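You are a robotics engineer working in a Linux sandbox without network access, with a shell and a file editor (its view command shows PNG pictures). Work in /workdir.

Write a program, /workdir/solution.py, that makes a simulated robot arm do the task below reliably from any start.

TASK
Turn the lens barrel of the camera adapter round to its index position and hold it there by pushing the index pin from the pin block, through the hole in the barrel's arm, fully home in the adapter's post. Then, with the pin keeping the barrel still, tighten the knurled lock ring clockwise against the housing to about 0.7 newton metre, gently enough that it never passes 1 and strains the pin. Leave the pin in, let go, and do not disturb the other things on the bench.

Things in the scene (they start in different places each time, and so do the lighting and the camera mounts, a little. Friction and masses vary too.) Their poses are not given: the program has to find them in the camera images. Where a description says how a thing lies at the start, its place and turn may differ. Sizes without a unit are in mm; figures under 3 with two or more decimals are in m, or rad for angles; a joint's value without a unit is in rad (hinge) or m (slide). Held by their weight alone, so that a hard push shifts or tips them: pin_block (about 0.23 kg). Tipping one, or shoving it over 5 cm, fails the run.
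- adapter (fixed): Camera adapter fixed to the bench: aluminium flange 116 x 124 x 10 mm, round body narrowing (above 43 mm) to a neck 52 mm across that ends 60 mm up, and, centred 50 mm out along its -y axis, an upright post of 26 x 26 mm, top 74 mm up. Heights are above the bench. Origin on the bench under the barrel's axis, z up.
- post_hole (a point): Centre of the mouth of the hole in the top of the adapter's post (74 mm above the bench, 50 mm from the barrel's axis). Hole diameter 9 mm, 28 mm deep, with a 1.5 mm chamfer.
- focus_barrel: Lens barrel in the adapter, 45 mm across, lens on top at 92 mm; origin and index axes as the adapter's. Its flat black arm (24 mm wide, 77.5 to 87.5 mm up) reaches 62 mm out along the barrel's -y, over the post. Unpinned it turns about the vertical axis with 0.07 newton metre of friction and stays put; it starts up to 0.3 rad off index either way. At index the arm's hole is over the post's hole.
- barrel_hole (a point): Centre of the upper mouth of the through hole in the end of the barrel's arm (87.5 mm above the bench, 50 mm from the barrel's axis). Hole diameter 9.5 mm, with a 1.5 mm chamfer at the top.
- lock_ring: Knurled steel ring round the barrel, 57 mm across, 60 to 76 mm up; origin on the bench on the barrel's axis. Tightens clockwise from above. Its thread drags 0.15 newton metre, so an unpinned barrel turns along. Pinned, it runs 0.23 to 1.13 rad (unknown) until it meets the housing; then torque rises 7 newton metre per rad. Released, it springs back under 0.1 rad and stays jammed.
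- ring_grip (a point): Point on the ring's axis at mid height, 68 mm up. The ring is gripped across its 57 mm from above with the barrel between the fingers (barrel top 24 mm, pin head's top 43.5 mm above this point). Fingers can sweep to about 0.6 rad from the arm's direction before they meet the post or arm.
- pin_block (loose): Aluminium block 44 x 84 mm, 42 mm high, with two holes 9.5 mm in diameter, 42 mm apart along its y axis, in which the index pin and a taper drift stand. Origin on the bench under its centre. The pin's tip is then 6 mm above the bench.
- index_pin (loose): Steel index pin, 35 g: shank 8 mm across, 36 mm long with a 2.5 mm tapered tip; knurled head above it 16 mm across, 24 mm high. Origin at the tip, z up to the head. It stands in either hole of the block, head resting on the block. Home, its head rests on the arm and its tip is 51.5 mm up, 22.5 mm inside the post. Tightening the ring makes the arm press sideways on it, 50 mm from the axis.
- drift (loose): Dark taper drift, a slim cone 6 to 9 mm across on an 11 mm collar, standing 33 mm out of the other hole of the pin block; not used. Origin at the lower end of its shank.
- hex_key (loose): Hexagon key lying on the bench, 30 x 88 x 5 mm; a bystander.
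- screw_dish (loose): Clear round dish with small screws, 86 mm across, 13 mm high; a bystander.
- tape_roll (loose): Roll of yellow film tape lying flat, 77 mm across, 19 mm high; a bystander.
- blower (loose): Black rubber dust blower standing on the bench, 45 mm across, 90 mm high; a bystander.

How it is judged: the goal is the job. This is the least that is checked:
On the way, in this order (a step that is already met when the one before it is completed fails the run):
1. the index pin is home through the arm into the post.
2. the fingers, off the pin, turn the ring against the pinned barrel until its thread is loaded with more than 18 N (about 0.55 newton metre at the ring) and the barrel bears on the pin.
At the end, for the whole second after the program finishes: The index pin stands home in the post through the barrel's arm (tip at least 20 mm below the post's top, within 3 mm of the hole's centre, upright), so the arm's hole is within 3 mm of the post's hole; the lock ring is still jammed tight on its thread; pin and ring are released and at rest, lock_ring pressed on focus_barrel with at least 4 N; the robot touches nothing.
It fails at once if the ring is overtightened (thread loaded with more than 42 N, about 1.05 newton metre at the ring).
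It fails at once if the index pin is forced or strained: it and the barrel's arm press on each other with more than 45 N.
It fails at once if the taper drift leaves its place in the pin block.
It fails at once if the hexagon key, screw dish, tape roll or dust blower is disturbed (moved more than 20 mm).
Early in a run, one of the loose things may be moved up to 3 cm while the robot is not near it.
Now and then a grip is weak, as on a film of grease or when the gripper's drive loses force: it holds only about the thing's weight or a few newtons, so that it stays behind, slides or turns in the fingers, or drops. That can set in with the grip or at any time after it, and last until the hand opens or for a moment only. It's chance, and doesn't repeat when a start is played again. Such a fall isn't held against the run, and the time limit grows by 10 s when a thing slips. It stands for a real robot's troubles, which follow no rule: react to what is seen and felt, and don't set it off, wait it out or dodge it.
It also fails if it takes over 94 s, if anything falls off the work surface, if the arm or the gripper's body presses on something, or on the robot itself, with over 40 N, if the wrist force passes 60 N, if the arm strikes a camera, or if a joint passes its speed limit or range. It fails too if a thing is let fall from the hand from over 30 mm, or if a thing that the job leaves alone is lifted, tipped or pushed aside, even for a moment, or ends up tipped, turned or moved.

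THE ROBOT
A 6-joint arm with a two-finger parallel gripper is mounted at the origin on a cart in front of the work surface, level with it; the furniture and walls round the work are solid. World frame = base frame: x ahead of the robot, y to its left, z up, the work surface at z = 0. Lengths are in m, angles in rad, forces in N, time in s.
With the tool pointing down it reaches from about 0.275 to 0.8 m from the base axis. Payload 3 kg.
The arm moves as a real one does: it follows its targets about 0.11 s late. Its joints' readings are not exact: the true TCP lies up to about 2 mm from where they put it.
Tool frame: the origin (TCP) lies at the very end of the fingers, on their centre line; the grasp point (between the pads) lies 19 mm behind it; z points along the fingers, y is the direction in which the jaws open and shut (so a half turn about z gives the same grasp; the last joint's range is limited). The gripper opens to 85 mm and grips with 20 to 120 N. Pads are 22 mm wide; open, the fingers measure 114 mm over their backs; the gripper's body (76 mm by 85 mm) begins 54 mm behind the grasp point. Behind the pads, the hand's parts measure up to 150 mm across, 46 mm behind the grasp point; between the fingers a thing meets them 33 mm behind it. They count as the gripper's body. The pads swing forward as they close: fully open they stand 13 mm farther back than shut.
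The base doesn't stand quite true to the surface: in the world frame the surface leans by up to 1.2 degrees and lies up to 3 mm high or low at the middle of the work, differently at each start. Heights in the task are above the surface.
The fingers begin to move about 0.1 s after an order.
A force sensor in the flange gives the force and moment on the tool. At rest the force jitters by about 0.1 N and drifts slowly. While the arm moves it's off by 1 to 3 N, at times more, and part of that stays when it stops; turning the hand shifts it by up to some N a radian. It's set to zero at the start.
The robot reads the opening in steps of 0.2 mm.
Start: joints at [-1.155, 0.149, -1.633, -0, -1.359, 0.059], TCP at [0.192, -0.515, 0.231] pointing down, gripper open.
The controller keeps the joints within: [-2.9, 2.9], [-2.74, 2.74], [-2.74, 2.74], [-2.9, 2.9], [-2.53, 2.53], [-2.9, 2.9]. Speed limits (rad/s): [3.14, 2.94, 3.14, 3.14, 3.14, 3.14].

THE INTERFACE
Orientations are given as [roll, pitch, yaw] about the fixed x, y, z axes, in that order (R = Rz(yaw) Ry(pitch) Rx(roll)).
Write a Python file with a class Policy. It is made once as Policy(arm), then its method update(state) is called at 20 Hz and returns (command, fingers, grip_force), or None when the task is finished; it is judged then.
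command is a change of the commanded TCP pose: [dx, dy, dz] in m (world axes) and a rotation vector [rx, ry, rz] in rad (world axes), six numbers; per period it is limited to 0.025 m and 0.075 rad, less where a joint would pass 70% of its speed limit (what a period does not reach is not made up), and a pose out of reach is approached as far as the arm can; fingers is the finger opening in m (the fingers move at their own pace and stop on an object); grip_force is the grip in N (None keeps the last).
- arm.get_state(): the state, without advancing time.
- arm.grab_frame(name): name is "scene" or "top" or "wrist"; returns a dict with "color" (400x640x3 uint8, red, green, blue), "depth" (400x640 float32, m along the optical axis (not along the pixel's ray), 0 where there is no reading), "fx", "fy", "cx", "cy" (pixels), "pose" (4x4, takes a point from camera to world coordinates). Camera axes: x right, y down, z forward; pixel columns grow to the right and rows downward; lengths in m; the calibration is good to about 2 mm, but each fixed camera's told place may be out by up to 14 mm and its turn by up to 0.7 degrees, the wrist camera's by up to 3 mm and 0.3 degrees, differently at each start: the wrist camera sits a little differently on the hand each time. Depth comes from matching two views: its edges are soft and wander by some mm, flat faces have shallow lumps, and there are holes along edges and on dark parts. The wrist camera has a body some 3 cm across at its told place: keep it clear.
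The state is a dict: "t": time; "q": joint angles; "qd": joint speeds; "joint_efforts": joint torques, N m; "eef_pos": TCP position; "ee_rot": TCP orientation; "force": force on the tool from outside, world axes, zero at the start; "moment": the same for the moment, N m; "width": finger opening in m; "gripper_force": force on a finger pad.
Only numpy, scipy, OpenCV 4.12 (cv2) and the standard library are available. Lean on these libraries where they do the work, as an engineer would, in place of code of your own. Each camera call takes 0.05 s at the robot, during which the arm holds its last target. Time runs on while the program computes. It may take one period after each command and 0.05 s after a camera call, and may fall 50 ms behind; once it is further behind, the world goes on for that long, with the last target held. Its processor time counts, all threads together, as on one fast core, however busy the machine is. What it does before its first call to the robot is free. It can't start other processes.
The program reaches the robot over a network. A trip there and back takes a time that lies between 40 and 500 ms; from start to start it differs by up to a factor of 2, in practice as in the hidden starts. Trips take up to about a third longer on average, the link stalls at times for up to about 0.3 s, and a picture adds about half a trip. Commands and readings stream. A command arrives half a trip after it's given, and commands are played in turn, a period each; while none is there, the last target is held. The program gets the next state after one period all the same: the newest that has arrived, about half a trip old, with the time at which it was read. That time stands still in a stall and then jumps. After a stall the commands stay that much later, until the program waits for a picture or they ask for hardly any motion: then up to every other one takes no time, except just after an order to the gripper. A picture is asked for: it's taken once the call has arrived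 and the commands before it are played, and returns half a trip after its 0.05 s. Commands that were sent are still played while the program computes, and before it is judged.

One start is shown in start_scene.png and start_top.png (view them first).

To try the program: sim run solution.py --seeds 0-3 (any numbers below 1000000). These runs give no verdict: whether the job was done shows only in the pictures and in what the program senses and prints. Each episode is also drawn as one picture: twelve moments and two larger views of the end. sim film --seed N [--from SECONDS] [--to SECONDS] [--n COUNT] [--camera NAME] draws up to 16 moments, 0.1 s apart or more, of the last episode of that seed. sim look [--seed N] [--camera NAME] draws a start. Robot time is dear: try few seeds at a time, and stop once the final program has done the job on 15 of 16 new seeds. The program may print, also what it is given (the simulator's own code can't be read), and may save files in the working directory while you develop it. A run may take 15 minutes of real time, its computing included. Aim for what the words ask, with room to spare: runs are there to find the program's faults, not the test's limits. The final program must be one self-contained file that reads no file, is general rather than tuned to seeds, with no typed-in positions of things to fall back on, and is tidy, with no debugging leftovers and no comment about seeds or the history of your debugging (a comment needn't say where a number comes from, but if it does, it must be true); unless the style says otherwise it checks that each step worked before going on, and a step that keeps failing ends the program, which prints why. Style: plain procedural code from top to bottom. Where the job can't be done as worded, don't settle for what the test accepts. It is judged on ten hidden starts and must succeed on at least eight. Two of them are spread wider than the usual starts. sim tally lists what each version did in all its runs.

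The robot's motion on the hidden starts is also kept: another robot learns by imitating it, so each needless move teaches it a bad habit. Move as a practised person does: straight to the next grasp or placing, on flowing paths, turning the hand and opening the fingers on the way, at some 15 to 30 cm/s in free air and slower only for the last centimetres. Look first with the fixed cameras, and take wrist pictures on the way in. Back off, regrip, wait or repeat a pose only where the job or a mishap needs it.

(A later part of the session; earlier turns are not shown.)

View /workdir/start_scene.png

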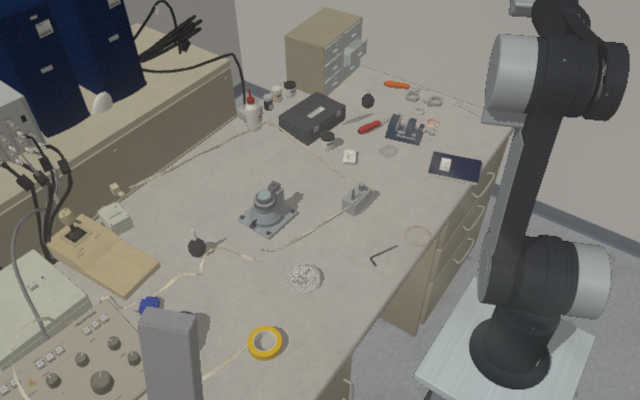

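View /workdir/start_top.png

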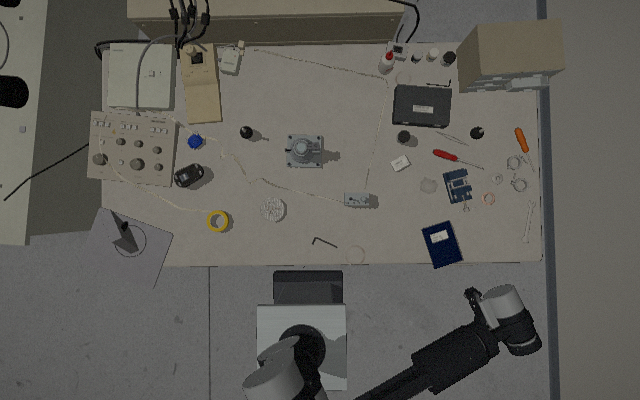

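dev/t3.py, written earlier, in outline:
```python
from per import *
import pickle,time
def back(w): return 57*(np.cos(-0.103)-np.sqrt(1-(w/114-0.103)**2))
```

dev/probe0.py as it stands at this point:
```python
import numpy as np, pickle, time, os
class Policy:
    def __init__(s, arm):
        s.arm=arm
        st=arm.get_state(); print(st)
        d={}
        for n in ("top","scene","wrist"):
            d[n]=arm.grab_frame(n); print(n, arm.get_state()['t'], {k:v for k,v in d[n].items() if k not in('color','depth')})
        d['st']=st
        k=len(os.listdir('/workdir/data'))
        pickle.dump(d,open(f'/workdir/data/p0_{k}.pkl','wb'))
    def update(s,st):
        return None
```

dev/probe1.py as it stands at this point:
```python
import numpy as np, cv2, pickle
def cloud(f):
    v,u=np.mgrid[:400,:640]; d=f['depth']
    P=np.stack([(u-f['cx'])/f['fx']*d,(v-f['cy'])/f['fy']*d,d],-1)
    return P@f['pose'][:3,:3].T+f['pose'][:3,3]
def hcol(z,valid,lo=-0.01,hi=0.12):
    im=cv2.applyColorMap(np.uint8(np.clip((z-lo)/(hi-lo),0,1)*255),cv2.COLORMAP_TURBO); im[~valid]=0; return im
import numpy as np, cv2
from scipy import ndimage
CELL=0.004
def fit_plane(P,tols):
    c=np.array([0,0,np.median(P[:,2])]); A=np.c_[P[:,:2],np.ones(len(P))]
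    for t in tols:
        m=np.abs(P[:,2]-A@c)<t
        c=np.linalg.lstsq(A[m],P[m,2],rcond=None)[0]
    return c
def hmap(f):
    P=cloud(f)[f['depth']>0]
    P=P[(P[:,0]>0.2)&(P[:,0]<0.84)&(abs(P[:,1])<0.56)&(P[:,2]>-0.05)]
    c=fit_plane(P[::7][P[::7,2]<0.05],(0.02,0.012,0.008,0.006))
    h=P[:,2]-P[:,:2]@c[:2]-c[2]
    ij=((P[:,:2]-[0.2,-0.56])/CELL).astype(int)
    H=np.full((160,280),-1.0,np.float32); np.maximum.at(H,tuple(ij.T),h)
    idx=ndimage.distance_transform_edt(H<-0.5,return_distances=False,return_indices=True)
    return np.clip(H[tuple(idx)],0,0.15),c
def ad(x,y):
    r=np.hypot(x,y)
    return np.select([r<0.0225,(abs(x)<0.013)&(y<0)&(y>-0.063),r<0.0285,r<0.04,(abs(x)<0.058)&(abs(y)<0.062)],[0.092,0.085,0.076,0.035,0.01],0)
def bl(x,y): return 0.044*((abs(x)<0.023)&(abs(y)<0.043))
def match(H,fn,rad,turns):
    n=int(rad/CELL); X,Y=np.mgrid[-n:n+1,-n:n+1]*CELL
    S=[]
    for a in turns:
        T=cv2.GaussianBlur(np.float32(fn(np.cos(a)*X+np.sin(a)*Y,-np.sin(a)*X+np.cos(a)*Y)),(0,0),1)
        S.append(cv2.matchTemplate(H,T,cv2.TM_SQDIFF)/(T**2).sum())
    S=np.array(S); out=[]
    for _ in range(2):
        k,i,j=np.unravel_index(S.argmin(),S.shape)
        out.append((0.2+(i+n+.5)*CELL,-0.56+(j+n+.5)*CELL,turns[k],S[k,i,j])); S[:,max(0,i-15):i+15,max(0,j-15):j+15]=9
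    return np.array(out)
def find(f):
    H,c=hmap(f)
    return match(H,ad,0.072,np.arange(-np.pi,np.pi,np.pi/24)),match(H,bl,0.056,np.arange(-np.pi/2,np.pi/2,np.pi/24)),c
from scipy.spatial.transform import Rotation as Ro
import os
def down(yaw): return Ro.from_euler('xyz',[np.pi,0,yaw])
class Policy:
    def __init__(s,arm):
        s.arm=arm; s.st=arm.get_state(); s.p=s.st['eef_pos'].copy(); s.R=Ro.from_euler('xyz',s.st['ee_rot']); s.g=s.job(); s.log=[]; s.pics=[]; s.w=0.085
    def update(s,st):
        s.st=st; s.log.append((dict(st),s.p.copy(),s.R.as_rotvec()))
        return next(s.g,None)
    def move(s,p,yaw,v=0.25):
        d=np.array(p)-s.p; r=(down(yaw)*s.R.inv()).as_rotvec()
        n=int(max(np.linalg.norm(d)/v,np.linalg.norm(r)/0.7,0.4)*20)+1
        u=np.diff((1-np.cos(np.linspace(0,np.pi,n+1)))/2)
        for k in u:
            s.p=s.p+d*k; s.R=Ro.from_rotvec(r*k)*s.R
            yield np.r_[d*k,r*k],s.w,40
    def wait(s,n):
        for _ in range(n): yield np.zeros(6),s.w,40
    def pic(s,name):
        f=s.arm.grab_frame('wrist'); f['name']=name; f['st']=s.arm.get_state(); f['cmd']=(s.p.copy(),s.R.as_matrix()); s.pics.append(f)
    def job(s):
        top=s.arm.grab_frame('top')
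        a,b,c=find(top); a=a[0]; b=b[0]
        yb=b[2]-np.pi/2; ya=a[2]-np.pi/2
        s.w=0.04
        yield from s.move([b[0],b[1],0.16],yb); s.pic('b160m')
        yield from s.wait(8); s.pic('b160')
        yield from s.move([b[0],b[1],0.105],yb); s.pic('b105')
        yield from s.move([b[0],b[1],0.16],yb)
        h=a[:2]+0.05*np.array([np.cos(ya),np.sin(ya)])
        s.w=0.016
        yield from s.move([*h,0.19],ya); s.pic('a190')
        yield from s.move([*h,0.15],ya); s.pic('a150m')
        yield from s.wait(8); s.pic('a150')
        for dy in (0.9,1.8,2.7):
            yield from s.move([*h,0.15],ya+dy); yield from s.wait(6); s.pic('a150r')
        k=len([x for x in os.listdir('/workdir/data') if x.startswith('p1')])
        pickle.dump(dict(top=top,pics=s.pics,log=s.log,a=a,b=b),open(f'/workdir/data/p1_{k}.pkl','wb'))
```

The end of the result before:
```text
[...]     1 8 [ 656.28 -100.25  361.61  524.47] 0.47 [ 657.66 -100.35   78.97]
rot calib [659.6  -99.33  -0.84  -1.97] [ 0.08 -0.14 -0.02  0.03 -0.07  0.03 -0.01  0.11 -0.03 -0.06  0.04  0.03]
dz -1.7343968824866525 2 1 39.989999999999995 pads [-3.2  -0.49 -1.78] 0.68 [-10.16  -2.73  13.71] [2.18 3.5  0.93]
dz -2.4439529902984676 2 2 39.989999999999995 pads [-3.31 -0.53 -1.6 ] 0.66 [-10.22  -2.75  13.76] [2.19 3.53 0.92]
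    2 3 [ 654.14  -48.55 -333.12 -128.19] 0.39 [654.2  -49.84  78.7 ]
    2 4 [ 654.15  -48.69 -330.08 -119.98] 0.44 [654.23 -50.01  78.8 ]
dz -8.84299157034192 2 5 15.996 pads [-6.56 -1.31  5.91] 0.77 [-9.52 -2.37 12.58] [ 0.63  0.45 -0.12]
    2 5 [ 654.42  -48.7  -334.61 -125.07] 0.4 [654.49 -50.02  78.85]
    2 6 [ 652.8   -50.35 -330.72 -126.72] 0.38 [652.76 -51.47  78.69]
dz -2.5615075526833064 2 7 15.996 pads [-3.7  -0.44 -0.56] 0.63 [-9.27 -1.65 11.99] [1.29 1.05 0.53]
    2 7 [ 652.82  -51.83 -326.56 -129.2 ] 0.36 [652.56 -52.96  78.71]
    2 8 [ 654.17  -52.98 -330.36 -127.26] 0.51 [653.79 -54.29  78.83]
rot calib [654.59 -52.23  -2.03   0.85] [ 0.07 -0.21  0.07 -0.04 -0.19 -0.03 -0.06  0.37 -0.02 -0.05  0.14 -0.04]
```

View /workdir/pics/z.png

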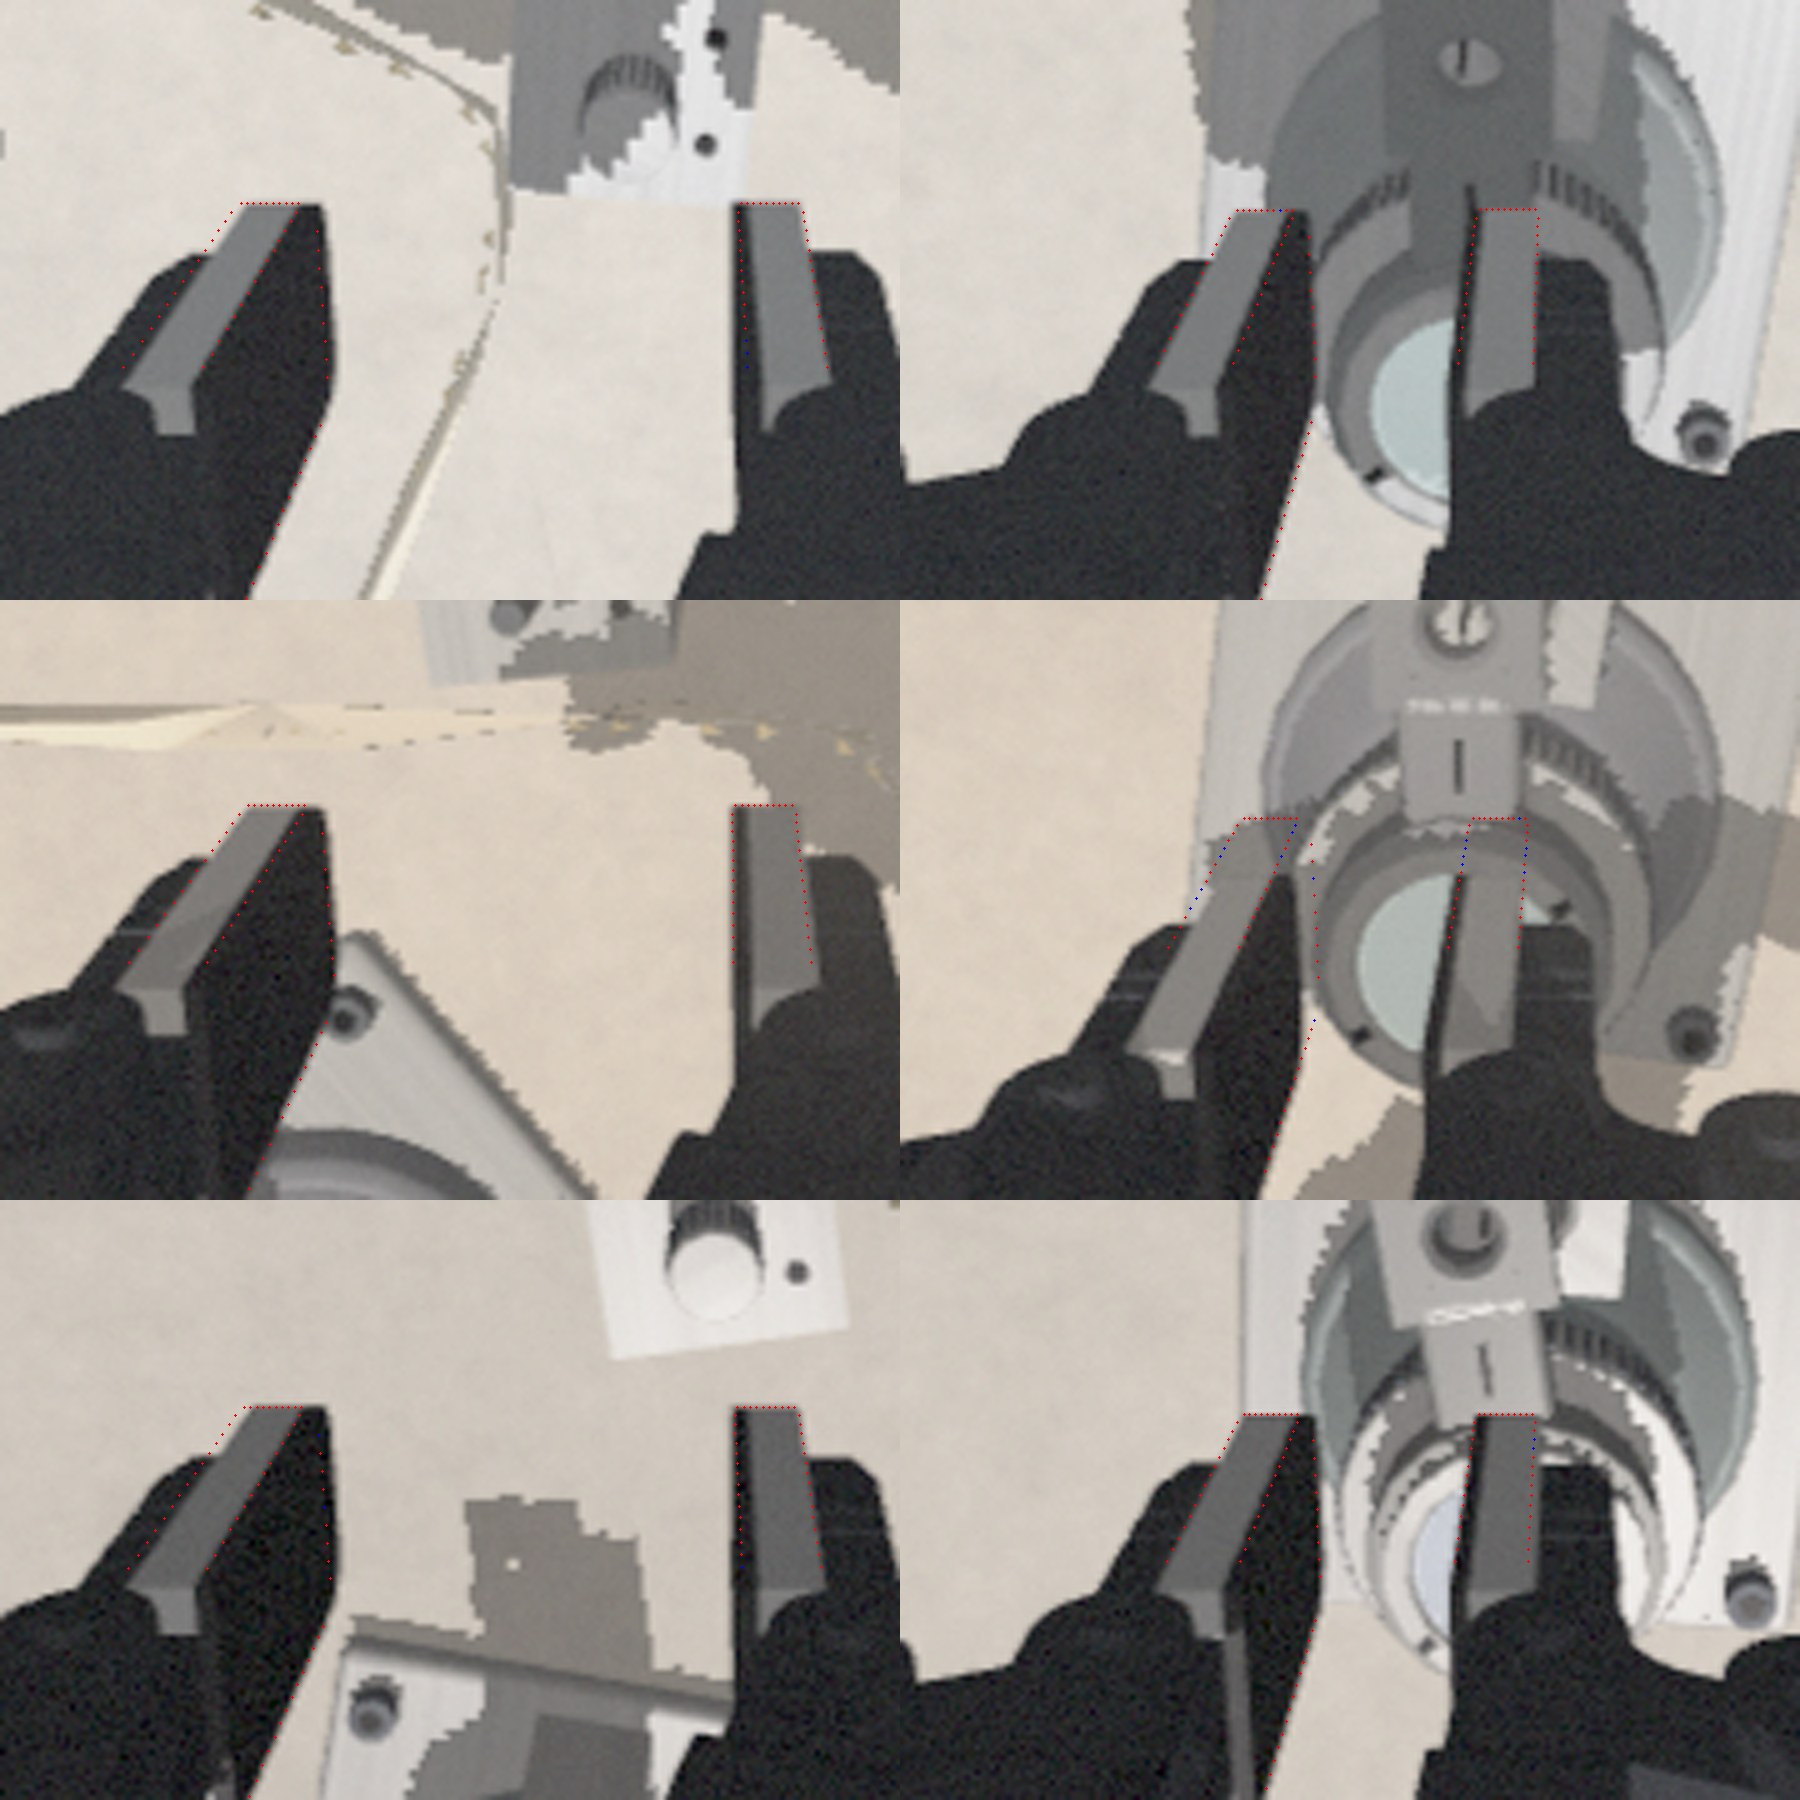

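```bash
cd /workdir/dev; cat > t4.py <<'E'
from t3 import *
for k in range(3):
    d=pickle.load(open(f'../data/p1_{k}.pkl','rb'))
    for i in (0,1,2,4,5,7):
        f=d['pics'][i]; w=f['st']['width']*1000
        dd=f['depth']; v,u=np.indices(dd.shape)
        P=carry(CAM,np.stack([(u-f['cx'])/f['fx']*dd,(v-f['cy'])/f['fy']*dd,dd],-1))*1000
        g=f['color'].mean(2)
        out=[]
        near=(dd>0)&(P[...,2]>-30)&(P[...,2]<-10)&(abs(P[...,0]-11)<6)
        y0=0
        for s in(-1,1):
            m=near&(abs(s*P[...,1]-w/2-4.4)<7); thr=np.percentile(g[m],90)*0.7; m&=g>thr
            me=cv2.erode(np.uint8(m),np.ones((1,5)))>0
            # y of the face: rays cut with plane x = median
            xm=np.median(P[me][:,0]); c=CAM[:3,3]*1000; Q=c+(P[m]-c)*((xm-c[0])/(P[m][:,0]-c[0]))[:,None]
            out+=[xm,Q[:,1].mean()-s*w/2,np.polyfit(Q[:,2],Q[:,1],1)[0]*100,np.ptp(np.percentile(Q[:,1],[5,95]))/.9]
        m=(dd>0)&(P[...,2]>-30)&(P[...,2]<-8)&(abs(P[...,0]+1)<6)&(abs(P[...,1]+w/2)<6)
        print(k,i,np.array(out),'x',round((out[0]+out[4])/2-11,2),'y',round((out[1]+out[5])/2,2),'half',round((out[5]-out[1])/2,2),'inner',round(np.median(P[m][:,1])+w/2,2))
E
python3 t4.py
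```

```text
[[-0.0004  -0.9611  -0.27619  0.07045]
 [ 1.      -0.00049  0.00025  0.01761]
 [-0.00038 -0.27619  0.9611  -0.14325]
 [ 0.       0.       0.       1.     ]]
0 0 [ 9.22 -3.18  4.3   4.95  9.06  5.04 -3.78  5.01] x -1.86 y 0.93 half 4.11 inner 0.85
0 1 [ 9.04 -3.31  7.25  4.93  9.2   5.12 -3.52  4.98] x -1.88 y 0.91 half 4.21 inner 0.83
0 2 [ 9.02 -3.36  5.81  4.94  9.22  5.13 -4.28  4.94] x -1.88 y 0.88 half 4.25 inner 0.87
0 4 [ 9.34 -3.07  5.3   4.88  8.86  4.99 -2.85  5.1 ] x -1.9 y 0.96 half 4.03 inner 1.15
0 5 [ 9.2  -3.06  4.7   4.94  9.13  5.11 -2.95  5.09] x -1.84 y 1.03 half 4.08 inner 1.07
0 7 [ 9.25 -3.08  5.56  4.91  9.16  5.1  -3.12  5.02] x -1.79 y 1.01 half 4.09 inner 1.17
1 0 [ 9.92 -6.12  5.98  4.96  9.55  1.96 -4.64  5.17] x -1.27 y -2.08 half 4.04 inner -1.95
1 1 [ 9.98 -5.96  6.07  4.91  9.58  2.03 -4.74  5.16] x -1.22 y -1.96 half 4.0 inner -1.99
1 2 [ 9.98 -5.99  5.42  4.99  9.56  2.   -0.69  5.06] x -1.23 y -1.99 half 4.0 inner -1.83
1 4 [ 9.8  -6.06  8.35  4.99  9.79  2.17 -1.25  5.22] x -1.21 y -1.95 half 4.11 inner -2.08
1 5 [ 9.73 -6.09  5.44  4.96  9.67  2.1  -1.31  5.05] x -1.3 y -1.99 half 4.1 inner -2.13
1 7 [ 9.72 -6.06  5.58  4.98  9.68  2.15 -2.36  5.32] x -1.3 y -1.96 half 4.1 inner -1.9
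2 0 [ 8.7  -3.83  6.57  4.99  8.65  4.54 -3.36  4.95] x -2.33 y 0.36 half 4.18 inner 0.42
2 1 [ 8.79 -3.8   6.19  4.95  8.44  4.53 -3.09  4.93] x -2.38 y 0.36 half 4.16 inner 0.58
2 2 [ 8.79 -3.77  4.04  4.94  8.81  4.45 -2.16  4.9 ] x -2.2 y 0.34 half 4.11 inner 0.36
2 4 [ 8.47 -3.93  6.33  5.1   8.62  4.5  -3.51  5.21] x -2.45 y 0.28 half 4.21 inner 0.46
2 5 [ 8.41 -3.96  7.18  5.08  8.7   4.56 -2.49  5.08] x -2.44 y 0.3 half 4.26 inner 0.55
2 7 [ 8.47 -3.96  6.24  5.06  8.61  4.55 -3.31  5.12] x -2.46 y 0.29 half 4.25 inner 0.52
```

```bash
cd /workdir; cat > solution.py <<'E'
"""Index the lens barrel with the pin, then tighten the lock ring."""
from types import SimpleNamespace

import cv2
import numpy as np
from scipy.optimize import least_squares
from scipy.spatial.transform import Rotation

MM = 1e-3
PERIOD = 0.05
UP = np.array([0.0, 0.0, 1.0])

# Heights above the bench and sizes of the parts.
BLOCK_TOP = 42 * MM
POST_TOP = 74 * MM
ARM_TOP = 87.5 * MM
HOLE_RADIUS = 50 * MM
SHANK = 36 * MM
PIN_LENGTH = 60 * MM
HOME = ARM_TOP - SHANK

# The wrist camera's told place in the tool frame.
CAMERA_PLACE = np.array([70.45, 17.61, -143.25]) * MM
CAMERA_PITCH = 0.2798
PAD_FACE = 10.55 * MM

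PIN_OPENING, PIN_GRIP = 36 * MM, 30.0
RING_OPENING, RING_GRIP = 74 * MM, 60.0
TORQUE, RING_STIFFNESS = 0.70, 7.0
WRIST_RANGE = 2.8


class Stop(Exception):
    """A step that can't be completed."""


# ---------------------------------------------------------------- geometry

def frame(rotvec=(0, 0, 0), place=(0, 0, 0)):
    T = np.eye(4)
    T[:3, :3] = cv2.Rodrigues(np.array(rotvec, float))[0]
    T[:3, 3] = place
    return T


def flat(x, y, turn):
    return frame((0, 0, turn), (x, y, 0))


def carry(T, points):
    return np.asarray(points) @ T[:3, :3].T + T[:3, 3]


def hand_frame(pose):
    """A hand pose is [x, y, z, lean about x, lean about y, yaw]; no lean points down."""
    return frame((*pose[3:5], 0), pose[:3]) @ frame((0, 0, pose[5])) @ frame((np.pi, 0, 0))


def measured_frame(state):
    return frame(Rotation.from_euler("xyz", state["ee_rot"]).as_rotvec(), state["eef_pos"])


def lean_of(bench):
    return Rotation.from_matrix(bench[:3, :3]).as_rotvec()[:2]


def choose_yaw(yaw, place, near, spare=0.0):
    """Of the yaws a half turn apart, the one closest to `near` that the last joint allows."""
    options = yaw + np.pi * np.arange(-3, 4)
    options = options[abs(np.arctan2(place[1], place[0]) - options) < WRIST_RANGE - spare]
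    return options[np.argmin(abs(options - near))]


def strokes(*corners, step=1.5):
    """A polyline given in mm, as short segments in m."""
    parts = []
    for a, b in zip(corners[:-1], corners[1:]):
        p = np.linspace(a, b, max(2, int(np.linalg.norm(np.subtract(b, a)) / step) + 1))
        parts.append(np.stack([p[:-1], p[1:]], 1))
    return np.vstack(parts) * MM


def rectangle(x0, x1, y0, y1, z, step=1.5):
    return strokes((x0, y0, z), (x1, y0, z), (x1, y1, z), (x0, y1, z), (x0, y0, z), step=step)


def circle(radius, z, count=48):
    a = np.linspace(0, 2 * np.pi, count + 1)
    return strokes(*np.c_[radius * np.cos(a), radius * np.sin(a), np.full(count + 1, z)], step=99)


CAMERA = frame((0, -CAMERA_PITCH, 0), CAMERA_PLACE) @ frame((0, 0, np.pi / 2))
HOUSING_EDGES = np.vstack([rectangle(-58, 58, -68, 56, 10, step=4), rectangle(-13, 13, -63, -37, 74),
                           circle(28.5, 76)])
BARREL_EDGES = np.vstack([strokes((-12, -38, 87.5), (-12, -62, 87.5), (12, -62, 87.5), (12, -38, 87.5)),
                          strokes((-8, -25, 87.5), (-8, -37, 87.5)), strokes((8, -25, 87.5), (8, -37, 87.5)),
                          circle(15, 92)])
HEAD_EDGES = circle(8, 0, count=32)


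def adapter_heights(x, y):
    r = np.hypot(x, y)
    post = (abs(x) < 13) & (y < 0) & (y > -63)
    flange = (abs(x) < 58) & (abs(y + 6) < 62)
    return np.select([r < 22.5, post, r < 28.5, r < 42, flange], [92, 85, 76, 35, 10], 0)


def block_heights(x, y):
    return 44 * ((abs(x) < 23) & (abs(y) < 43))


# -------------------------------------------------------------- perception

def make_view(picture):
    """A picture with its points and camera pose given in a frame that lies on the bench."""
    depth = picture["depth"]
    v, u = np.indices(depth.shape, dtype=np.float32)
    rays = np.dstack([(u - picture["cx"]) / picture["fx"], (v - picture["cy"]) / picture["fy"], np.ones_like(u)])
    local, valid = rays * depth[..., None], depth > 0
    low = carry(picture["pose"], local[::4, ::4][valid[::4, ::4]])
    low = low[(abs(low[:, 2]) < 0.05) & (abs(np.hypot(low[:, 0], low[:, 1]) - 0.56) < 0.29)]
    basis = np.c_[low[:, :2], np.ones(len(low))]
    plane = np.array([0, 0, np.median(low[:, 2])])
    for tolerance in (0.02, 0.01, 0.006, 0.004):
        on = abs(low[:, 2] - basis @ plane) < tolerance
        plane = np.linalg.lstsq(basis[on], low[on, 2], rcond=None)[0]
    bench = frame((plane[1], -plane[0], 0), (0, 0, plane[2]))
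    pose = np.linalg.inv(bench) @ picture["pose"]
    points = cv2.transform(local, pose[:3])
    height = np.where(valid, points[..., 2], 0).astype(np.float32)
    return SimpleNamespace(
        bench=bench, inverse=np.linalg.inv(pose), local=local, valid=valid, points=points[valid],
        height=np.where(valid, height, cv2.dilate(height, np.ones((3, 3)))),
        shade=np.log(picture["color"].astype(np.float32) + 12),
        focal=np.array([picture["fx"], picture["fy"]]), centre=np.array([picture["cx"], picture["cy"]]))


def project(view, points):
    local = carry(view.inverse, points)
    return local[..., :2] / local[..., 2:] * view.focal + view.centre


def match_shape(points, heights, radius, turns, centre, reach):
    """Best (x, y, turn) of a height template within `reach` of `centre`, and its misfit."""
    cell = 4 * MM
    half = int(radius / cell)
    size = 2 * ((np.array(reach) / cell).astype(int) + half) + 1
    corner = centre - (size - 1) / 2 * cell
    cells = np.rint((points[:, :2] - corner) / cell).astype(int)
    inside = ((cells >= 0) & (cells < size)).all(1)
    index = np.ravel_multi_index(cells[inside].T, size)
    count = np.bincount(index, minlength=size.prod()).reshape(size)
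    total = np.bincount(index, np.clip(points[inside, 2] / MM, 0, 130), size.prod()).reshape(size)
    seen, height = np.float32(count > 0), np.float32(total / np.maximum(count, 1))
    x, y = np.mgrid[-half:half + 1, -half:half + 1] * cell / MM
    own = cv2.matchTemplate(height ** 2, np.ones(x.shape, np.float32), cv2.TM_CCORR)
    misfit = []
    for turn in turns:
        c, s = np.cos(turn), np.sin(turn)
        shape = cv2.GaussianBlur(np.float32(heights(c * x + s * y, c * y - s * x)), (0, 0), 0.8)
        cost = (own - 2 * cv2.matchTemplate(height, shape, cv2.TM_CCORR)
                + cv2.matchTemplate(0.4 + 0.6 * seen, shape ** 2, cv2.TM_CCORR))
        misfit.append(cost / (shape ** 2).sum())
    k, i, j = np.unravel_index(np.argmin(misfit), np.shape(misfit))
    return np.r_[corner + (np.array([i, j]) + half) * cell, turns[k]], misfit[k][i, j]


def find_edges(view, segments, reach, by_colour):
    """Search across each visible model segment for the image's edge."""
    ends = project(view, segments)
    middle, along = ends.mean(1), ends[:, 1] - ends[:, 0]
    normal = np.c_[-along[:, 1], along[:, 0]] / np.linalg.norm(along, axis=1, keepdims=True)
    shift = np.arange(-reach - 1, reach + 1.01, 0.25)
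    pixels = np.float32(middle[:, None] + normal[:, None] * shift[:, None])
    drop = segments[:, :1, 2] - cv2.remap(view.height, pixels, None, cv2.INTER_LINEAR)
    if by_colour:
        profile = cv2.remap(view.shade, pixels, None, cv2.INTER_LINEAR)
    else:
        profile = 0.4 * np.clip(drop / (8 * MM), 0, 1)[..., None]
    visible = (drop[:, len(shift) // 2] > -6 * MM) & ((middle > 3) & (middle < (636, 396))).all(1)
    strength, shift = np.linalg.norm(profile[:, 6:] - profile[:, :-6], axis=2), shift[3:-3]
    best = np.argmax(strength * np.exp(-0.5 * (shift / reach) ** 2), axis=1)
    peak = strength[np.arange(len(best)), best]
    weight = np.clip(strength - 0.6 * peak[:, None], 0, None) * (abs(shift - shift[best, None]) < 1.1)
    offset = weight @ shift / (weight.sum(1) + 1e-9)
    found = np.flatnonzero(visible & (peak > 0.07) & (best > 0) & (best < len(shift) - 1))
    return found, (middle + normal * offset[:, None])[found], normal[found]


def fit_edges(view, model, guess, scale):
    """Fit model(x), a set of segments, to the depth edges and then to the colour edges too.

    Returns x and the share of the model that lies on an edge.
    """
    x = guess = np.array(guess, float)
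    for reach, kinds in ((8, [False]), (4, [False]), (2.5, [False, True]), (2, [False, True])):
        segments = model(x)
        found, pixel, normal = map(np.concatenate, zip(*[find_edges(view, segments, reach, k) for k in kinds]))

        def residual(y):
            miss = ((project(view, model(y)[found].mean(1)) - pixel) * normal).sum(1)
            return np.r_[miss, 0.3 * (y - guess) / scale]

        fit = least_squares(residual, x, x_scale=scale, loss="cauchy", f_scale=reach / 4, max_nfev=10, ftol=1e-3)
        x = fit.x
    return x, np.sum(abs(fit.fun[:len(found)]) < 0.8) / (2 * len(segments))


def points_near(points, centre, radius, low, high):
    points = points[(points[:, 2] > low) & (points[:, 2] < high)]
    return points[np.hypot(*(points[:, :2] - centre[:2]).T) < radius]


def survey(robot):
    """Rough (x, y, turn) of the adapter and of the pin block, from the top camera."""
    for _ in range(3):
        points = make_view(robot.arm.grab_frame("top")).points
        area = (np.array([0.52, 0.0]), (0.27, 0.5))
        adapter, misfit_a = match_shape(points, adapter_heights, 0.072, np.arange(-24, 24) * np.pi / 24, *area)
        block, misfit_b = match_shape(points, block_heights, 0.056, np.arange(-8, 8) * np.pi / 16, *area)
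        log("survey", adapter, misfit_a, block, misfit_b)
        if max(misfit_a, misfit_b) < 0.35:
            return adapter, block
    raise Stop("the top camera doesn't show the adapter and the pin block")


def mount_error(picture, opening):
    """How far the pads' grey side faces appear from where they are, in the tool frame."""
    view = make_view(picture)
    points = carry(CAMERA, view.local[view.valid])
    grey = picture["color"][view.valid].mean(1)
    band = (abs(points[:, 2] + 20 * MM) < 10 * MM) & (abs(points[:, 0] - PAD_FACE) < 6 * MM)
    centres = []
    for side in (-1, 1):
        pad = band & (abs(side * points[:, 1] - opening / 2 - 4.1 * MM) < 7 * MM)
        if pad.sum() < 100:
            return np.zeros(3)
        face = points[pad & (grey > 0.7 * np.percentile(grey[pad], 90))]
        centres.append(np.median(face, axis=0))
    error = np.r_[np.mean(centres, axis=0)[:2] - (PAD_FACE, 0), 0]
    return error if np.linalg.norm(error) < 5 * MM else np.zeros(3)


def wrist_view(robot, calibrate=False):
    picture = robot.arm.grab_frame("wrist")
    robot.state = robot.arm.get_state()
    hand = picture["pose"] @ np.linalg.inv(CAMERA)
    if calibrate:
        robot.mount = mount_error(picture, robot.state["width"])
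        log("mount", robot.mount * 1000)
    mount = frame(place=-robot.mount) @ CAMERA
    view = make_view(dict(picture, pose=hand @ mount))
    view.hand, view.mount = hand, mount
    return view


def find_head(view, place, radius, low, high):
    """Centre of the top of an upright pin's head near `place`, or None."""
    points = points_near(view.points, place, radius, low, high)
    if len(points) < 100:
        return None
    top = points[abs(points[:, 2] - np.percentile(points[:, 2], 70)) < 2 * MM]
    if len(top) < 100:
        return None
    start = np.median(top, axis=0)
    x, share = fit_edges(view, lambda p: HEAD_EDGES + (*p, start[2]), start[:2], 3 * MM)
    log("head", start * 1000, x * 1000, share, len(top))
    return np.r_[x, start[2]] if share > 0.3 else None


def find_pin_in_block(view, rough):
    """The block's (x, y, turn), and the top of the pin's head or None."""
    points = view.points[view.points[:, 2] < 0.055]
    block, misfit = match_shape(points, block_heights, 0.056, np.arange(-16, 16) * np.pi / 32, rough[:2], (0.07, 0.07))
    level = BLOCK_TOP + PIN_LENGTH - SHANK
    holes = carry(flat(*block), [(0, -21 * MM, 0), (0, 21 * MM, 0)])
    hole = max(holes, key=lambda h: len(points_near(view.points, h, 13 * MM, level - 2 * MM, level + 2 * MM)))
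    log("block", block, misfit)
    return block, find_head(view, hole, 14 * MM, level - 5 * MM, level + 5 * MM)


def find_adapter(view, rough):
    """The adapter's (x, y, turn, turn of the barrel), or None."""
    points = view.points[view.points[:, 2] < 0.097]
    start, misfit = match_shape(points, adapter_heights, 0.072, rough[2] + np.arange(-5, 6) * 0.1, rough[:2], (0.05, 0.05))
    arm = points_near(points, start, 66 * MM, ARM_TOP - 3 * MM, ARM_TOP + 3 * MM)[:, :2] - start[:2]
    arm = arm[np.hypot(*arm.T) > 35 * MM]
    if len(arm) < 50:
        return None
    swing = np.arctan2(arm[:, 0].mean(), -arm[:, 1].mean())
    swing = start[2] + (swing - start[2] + np.pi) % (2 * np.pi) - np.pi

    def model(x):
        return np.vstack([carry(flat(*x[:3]), HOUSING_EDGES), carry(flat(x[0], x[1], x[3]), BARREL_EDGES)])

    scale = np.array([0.01, 0.01, 0.3, 0.3])
    fits = [fit_edges(view, model, np.r_[start[:2], swing + off, swing], scale) for off in (-0.17, 0.17)]
    x, share = max(fits, key=lambda fit: fit[1])
    log("adapter", start, misfit, swing, fits)
    return x if share > 0.25 else None


# ------------------------------------------------------------------ motion

def step(robot, pose):
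    """One period's command, which takes the target to `pose`."""
    turn = hand_frame(pose)[:3, :3] @ hand_frame(robot.pose)[:3, :3].T
    command = np.r_[pose[:3] - robot.pose[:3], Rotation.from_matrix(turn).as_rotvec()]
    robot.pose = np.array(pose, float)
    return command, robot.opening, robot.grip


def plan(start, legs):
    """Poses, a period apart, along legs of (goal, mean speed); the legs overlap, which rounds the corners."""
    moves, end, last = [], 0.0, 0.0
    here = start
    for goal, speed in legs:
        change = goal - here
        distance, turn = np.linalg.norm(change[:3]), np.linalg.norm(change[3:])
        duration = max(distance / speed, 2.4 * np.sqrt(distance), turn / 0.85, 0.25)
        begin = end - 0.4 * min(duration, last)
        moves.append((begin, duration, change))
        here, end, last = goal, begin + duration, duration
    t = np.arange(1, np.ceil(end / PERIOD) + 1) * PERIOD
    return start + sum(np.outer(1 - np.cos(np.pi * np.clip((t - b) / d, 0, 1)), c / 2) for b, d, c in moves)


def glide(robot, *legs, abort=None):
    """Follow the legs; returns False if `abort()` cut the move short."""
    for pose in plan(robot.pose, legs):
        if abort and abort():
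            return False
        yield step(robot, pose)
    return True


def hold(robot, done, seconds):
    """Keep the target until `done()`; returns whether it came about in time."""
    for _ in range(round(seconds / PERIOD)):
        if done():
            return True
        yield step(robot, robot.pose)
    return False


def shifted(pose, change):
    return pose + np.r_[change, 0, 0, 0]


def upright(bench, place, yaw):
    """The hand pose square to the bench at a place given in the bench's frame."""
    return np.r_[carry(bench, place), lean_of(bench), yaw]


def close(robot, grip, size):
    """Close on a thing `size` across; returns whether it is held."""
    robot.opening, robot.grip = 0.0, grip
    yield from hold(robot, lambda: robot.state["width"] < size + 2 * MM and robot.state["gripper_force"] > 0.6 * grip
                    or robot.state["width"] < size - 4 * MM, 1.5)
    return abs(robot.state["width"] - size) < 3 * MM


def release(robot, opening):
    held = robot.state["width"]
    robot.opening = opening
    yield from hold(robot, lambda: robot.state["width"] > held + 2 * MM, 1.5)


def log(*a):
    print(*a)


def job(robot):
    adapter, block = survey(robot)
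    level = np.eye(4)
    yaw = choose_yaw(block[2] + np.pi / 2, block, robot.pose[5])
    robot.opening = PIN_OPENING
    yield from glide(robot, (upright(level, (*block[:2], 0.155), yaw), 0.22))
    view = wrist_view(robot, calibrate=True)
    block, head = find_pin_in_block(view, block)
    yaw = choose_yaw(block[2] + np.pi / 2, block, robot.pose[5])
    grasp = upright(view.bench, (*head[:2], BLOCK_TOP + 6 * MM), yaw)
    up = view.bench[:3, 2]
    robot.tag = "descend"
    yield from glide(robot, (shifted(grasp, 0.025 * up), 0.15), (grasp, 0.05))
    robot.tag = "close"
    yield from hold(robot, lambda: False, 0.1)
    yield from close(robot, PIN_GRIP, 16 * MM)
    tip = carry(np.linalg.inv(measured_frame(robot.state)) @ view.bench, (*head[:2], BLOCK_TOP - SHANK))
    log("tip", tip * 1000)
    tip[1] = 0
    yaw = choose_yaw(adapter[2] - np.pi / 2, adapter, yaw)
    over = upright(view.bench, carry(flat(*adapter), (0, -0.04, 0.165)), yaw)
    robot.tag = "carry"
    yield from glide(robot, (shifted(grasp, 0.10 * up), 0.15), (over, 0.2))
    view = wrist_view(robot)
    adapter = find_adapter(view, adapter)

    def at(turn, height):
        pose = upright(view.bench, carry(flat(*adapter[:2], turn), (0, -HOLE_RADIUS, height)), yaw)
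        return shifted(pose, -hand_frame(pose)[:3, :3] @ tip)

    robot.tag = "enter"
    yield from glide(robot, (at(adapter[3], ARM_TOP + 6 * MM), 0.1), (at(adapter[3], ARM_TOP - 8 * MM), 0.02))
    robot.tag = "swing"
    yield from glide(robot, *[(at(t, ARM_TOP - 8 * MM), 0.02) for t in np.linspace(adapter[3], adapter[2], 3)[1:]])
    robot.tag = "push"
    yield from glide(robot, (at(adapter[2], HOME + 2 * MM), 0.015))
    robot.tag = "seat"
    yield from hold(robot, lambda: False, 0.5)
    f0 = robot.state["force"][2]
    yield from glide(robot, (at(adapter[2], HOME - 6 * MM), 0.003), abort=lambda: robot.state["force"][2] - f0 > 22)
    yield from hold(robot, lambda: False, 0.5)
    robot.tag = "release"
    yield from release(robot, 0.04)
    over = upright(view.bench, (*adapter[:2], 0.125), yaw + 0.7)
    robot.opening = RING_OPENING
    yield from glide(robot, (shifted(robot.pose, 0.028 * up), 0.1), (over, 0.15))
    view = wrist_view(robot)
    adapter = find_adapter(view, adapter)
    find_head(view, carry(flat(*adapter[:3]), (0, -HOLE_RADIUS, 0)), 0.014, 0.1, 0.14)
    ring = upright(view.bench, (*adapter[:2], 0.056), adapter[2] - np.pi / 2 + 0.7)
    robot.tag = "ring"
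    yield from glide(robot, (ring, 0.08))
    yield from hold(robot, lambda: False, 0.4)
    zero = robot.state["moment"].copy()
    yield from close(robot, RING_GRIP, 57 * MM)
    robot.tag = "turn"
    for _ in range(250):
        turned = Rotation.from_matrix(measured_frame(robot.state)[:3, :3] @ hand_frame(ring)[:3, :3].T).as_rotvec() @ up
        torque = (robot.state["moment"] - zero) @ up
        if torque > 0.68 or turned < -1.45 or np.linalg.norm(robot.state["force"]) > 35:
            break
        pose = robot.pose.copy()
        pose[5] += np.clip(ring[5] + turned - (0.73 - torque) / 7 - pose[5], -0.02, 0)
        yield step(robot, pose)
    yield from hold(robot, lambda: False, 0.5)
    robot.tag = "off"
    yield from release(robot, RING_OPENING)
    yield from glide(robot, (shifted(robot.pose, 0.075 * up), 0.12))
    view = wrist_view(robot)
    find_head(view, carry(flat(*adapter[:3]), (0, -HOLE_RADIUS, 0)), 0.014, 0.1, 0.14)


class Policy:
    def __init__(self, arm):
        state = arm.get_state()
        self.robot = SimpleNamespace(arm=arm, state=state, pose=np.r_[state["eef_pos"], 0, 0, state["ee_rot"][2]],
                                     opening=state["width"], grip=PIN_GRIP, mount=np.zeros(3), tag="")
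        self.steps = job(self.robot)

    def update(self, state):
        self.robot.state = state
        try:
            return next(self.steps, None)
        except Stop as reason:
            print("Stopped:", reason)
            return None
E
cat > dev/tail.py <<'E'

import pickle as _pk, os as _os, time as _time, traceback as _tb
np.set_printoptions(precision=3,suppress=True,linewidth=220)
_P=Policy
class _Arm:
    def __init__(s,arm): s.arm=arm; s.pics=[]
    def get_state(s): return s.arm.get_state()
    def grab_frame(s,n):
        f=s.arm.grab_frame(n); s.pics.append(dict(f,name=n,st=s.arm.get_state())); return f
class Policy(_P):
    def __init__(s,arm):
        s.a=_Arm(arm); s.log=[]; super().__init__(s.a)
    def update(s,st):
        try: r=super().update(st)
        except Exception: print(_tb.format_exc()); r=None
        g=s.steps; names=[]
        while g is not None and getattr(g,'gi_frame',None) is not None: names.append(g.gi_code.co_name); g=g.gi_yieldfrom
        s.log.append((dict(st),s.robot.pose.copy(),getattr(s.robot,'tag','')+'/'.join(names[1:]),s.robot.opening))
        if r is not None and 'inject' in globals(): r=inject(s,st,r,names)
        if r is None:
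            k=len([x for x in _os.listdir('/workdir/data') if x.startswith('r')])
            _pk.dump(dict(pics=s.a.pics,log=s.log),open(f'/workdir/data/r{k}.pkl','wb')); print('saved r%d'%k)
        return r
E
cat > dev/go.sh <<'E'
cd /workdir; cat solution.py dev/tail.py $2 > dev/run.py; sim run dev/run.py --seeds $1
E
cat > dev/show.py <<'E'
import sys,pickle; sys.path.insert(0,'/workdir')
from solution import *
np.set_printoptions(precision=1,suppress=True,linewidth=220,sign=' ',floatmode='fixed')
d=pickle.load(open(f'/workdir/data/r{sys.argv[1]}.pkl','rb')); a,b=map(float,sys.argv[2:4]); n=int(sys.argv[4]) if len(sys.argv)>4 else 1
for st,p,tag,op in d['log'][::n]:
    if a<=st['t']<=b:
        r=Rotation.from_matrix(measured_frame(st)[:3,:3]@hand_frame(p)[:3,:3].T).as_rotvec()
        print('%.2f'%st['t'],p[:3]*1000,'%.3f'%p[5],'e',(st['eef_pos']-p[:3])*1000,'%.3f'%r[2],'F',st['force'],'M',st['moment']*100,'w%.1f g%.0f'%(st['width']*1000,st['gripper_force']),tag)
E
cat > dev/t5.py <<'E'
import sys,pickle,time; sys.path.insert(0,'/workdir')
from solution import *
np.set_printoptions(precision=3,suppress=True,linewidth=220)
print(CAMERA)
class A:
    def __init__(s,f): s.f=f
    def grab_frame(s,n): return s.f
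    def get_state(s): return s.f['st']
for k in range(6):
    t=time.time(); survey(SimpleNamespace(arm=A(pickle.load(open(f'/workdir/data/p0_{k}.pkl','rb'))['top']))); print(time.time()-t)
for k in range(3):
    d=pickle.load(open(f'/workdir/data/p1_{k}.pkl','rb')); r=SimpleNamespace(arm=A(d['pics'][0]))
    t=time.time(); v=wrist_view(r,True); find_pin_in_block(v,d['b']); print(time.time()-t)
    for i in (4,7):
        r.arm=A(d['pics'][i]); t=time.time(); find_adapter(wrist_view(r),d['a']); print(time.time()-t)
E
OMP_NUM_THREADS=1 python3 dev/t5.py
```

```text
[[ 0.    -0.961 -0.276  0.07 ]
 [ 1.     0.     0.     0.018]
 [ 0.    -0.276  0.961 -0.143]
 [ 0.     0.     0.     1.   ]]
survey [ 0.652 -0.08   0.393] 0.05097618 [ 0.548 -0.256 -0.196] 0.11884679
0.12153077125549316
survey [ 0.664 -0.044 -0.262] 0.057197943 [ 0.608 -0.244  0.   ] 0.13725804
0.09503674507141113
survey [ 0.628 -0.12   0.   ] 0.080574244 [ 0.528 -0.276 -0.196] 0.081843086
0.09398221969604492
survey [ 0.696 -0.136 -0.262] 0.08726409 [ 0.496 -0.244  0.   ] 0.092583194
0.0937798023223877
survey [ 0.6   -0.084 -0.262] 0.044845726 [ 0.42  -0.256 -0.196] 0.102883
0.09673500061035156
survey [ 0.612 -0.096 -0.131] 0.051390648 [ 0.492 -0.32  -0.196] 0.06567197
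0.09691476821899414
mount [-1.492  0.883  0.   ]
block [ 0.486 -0.238  0.098] 0.11411481
head [ 486.315 -220.478   65.884] [ 485.65  -220.957] 0.53125 222
0.06632328033447266
adapter [ 0.694 -0.142 -0.362] 0.19171685 -0.3080901593992089 [(array([ 0.693, -0.139, -0.388, -0.253]), np.float64(0.41379310344827586)), (array([ 0.693, -0.139, -0.25 , -0.26 ]), np.float64(0.26580459770114945))]
0.06260800361633301
adapter [ 0.69  -0.138 -0.362] 0.087646246 -0.1885812530456792 [(array([ 0.693, -0.138, -0.384, -0.235]), np.float64(0.40660919540229884)), (array([ 0.692, -0.138, -0.117, -0.233]), np.float64(0.2744252873563218))]
0.06063532829284668
mount [-0.896 -2.182  0.   ]
block [ 0.558 -0.278 -0.196] 0.14894539
head [ 550.602 -300.287   65.557] [ 550.816 -300.318] 0.4375 247
0.06344366073608398
adapter [ 0.658 -0.098  0.424] 0.16250758 0.5034741101537663 [(array([ 0.658, -0.099,  0.362,  0.517]), np.float64(0.46695402298850575)), (array([ 0.658, -0.099,  0.535,  0.518]), np.float64(0.27011494252873564))]
0.06453108787536621
adapter [ 0.658 -0.102  0.424] 0.10343699 0.5707246180406442 [(array([ 0.658, -0.099,  0.36 ,  0.524]), np.float64(0.4109195402298851)), (array([ 0.658, -0.099,  0.664,  0.527]), np.float64(0.27586206896551724))]
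0.05970001220703125
mount [-1.96   0.386  0.   ]
block [ 0.594 -0.246  0.098] 0.13621274
head [ 592.407 -227.252   65.995] [ 591.83  -227.214] 0.5625 194
0.05794548988342285
adapter [ 0.654 -0.054 -0.262] 0.19299832 -0.14152638561099096 [(array([ 0.654, -0.051, -0.33 , -0.12 ]), np.float64(0.46120689655172414)), (array([ 0.654, -0.051, -0.094, -0.115]), np.float64(0.29022988505747127))]
0.06481051445007324
adapter [ 0.654 -0.05  -0.262] 0.10993525 -0.09824311184277601 [(array([ 0.655, -0.052, -0.329, -0.132]), np.float64(0.34195402298850575)), (array([ 0.654, -0.051, -0.063, -0.122]), np.float64(0.2744252873563218))]
0.06274127960205078
```

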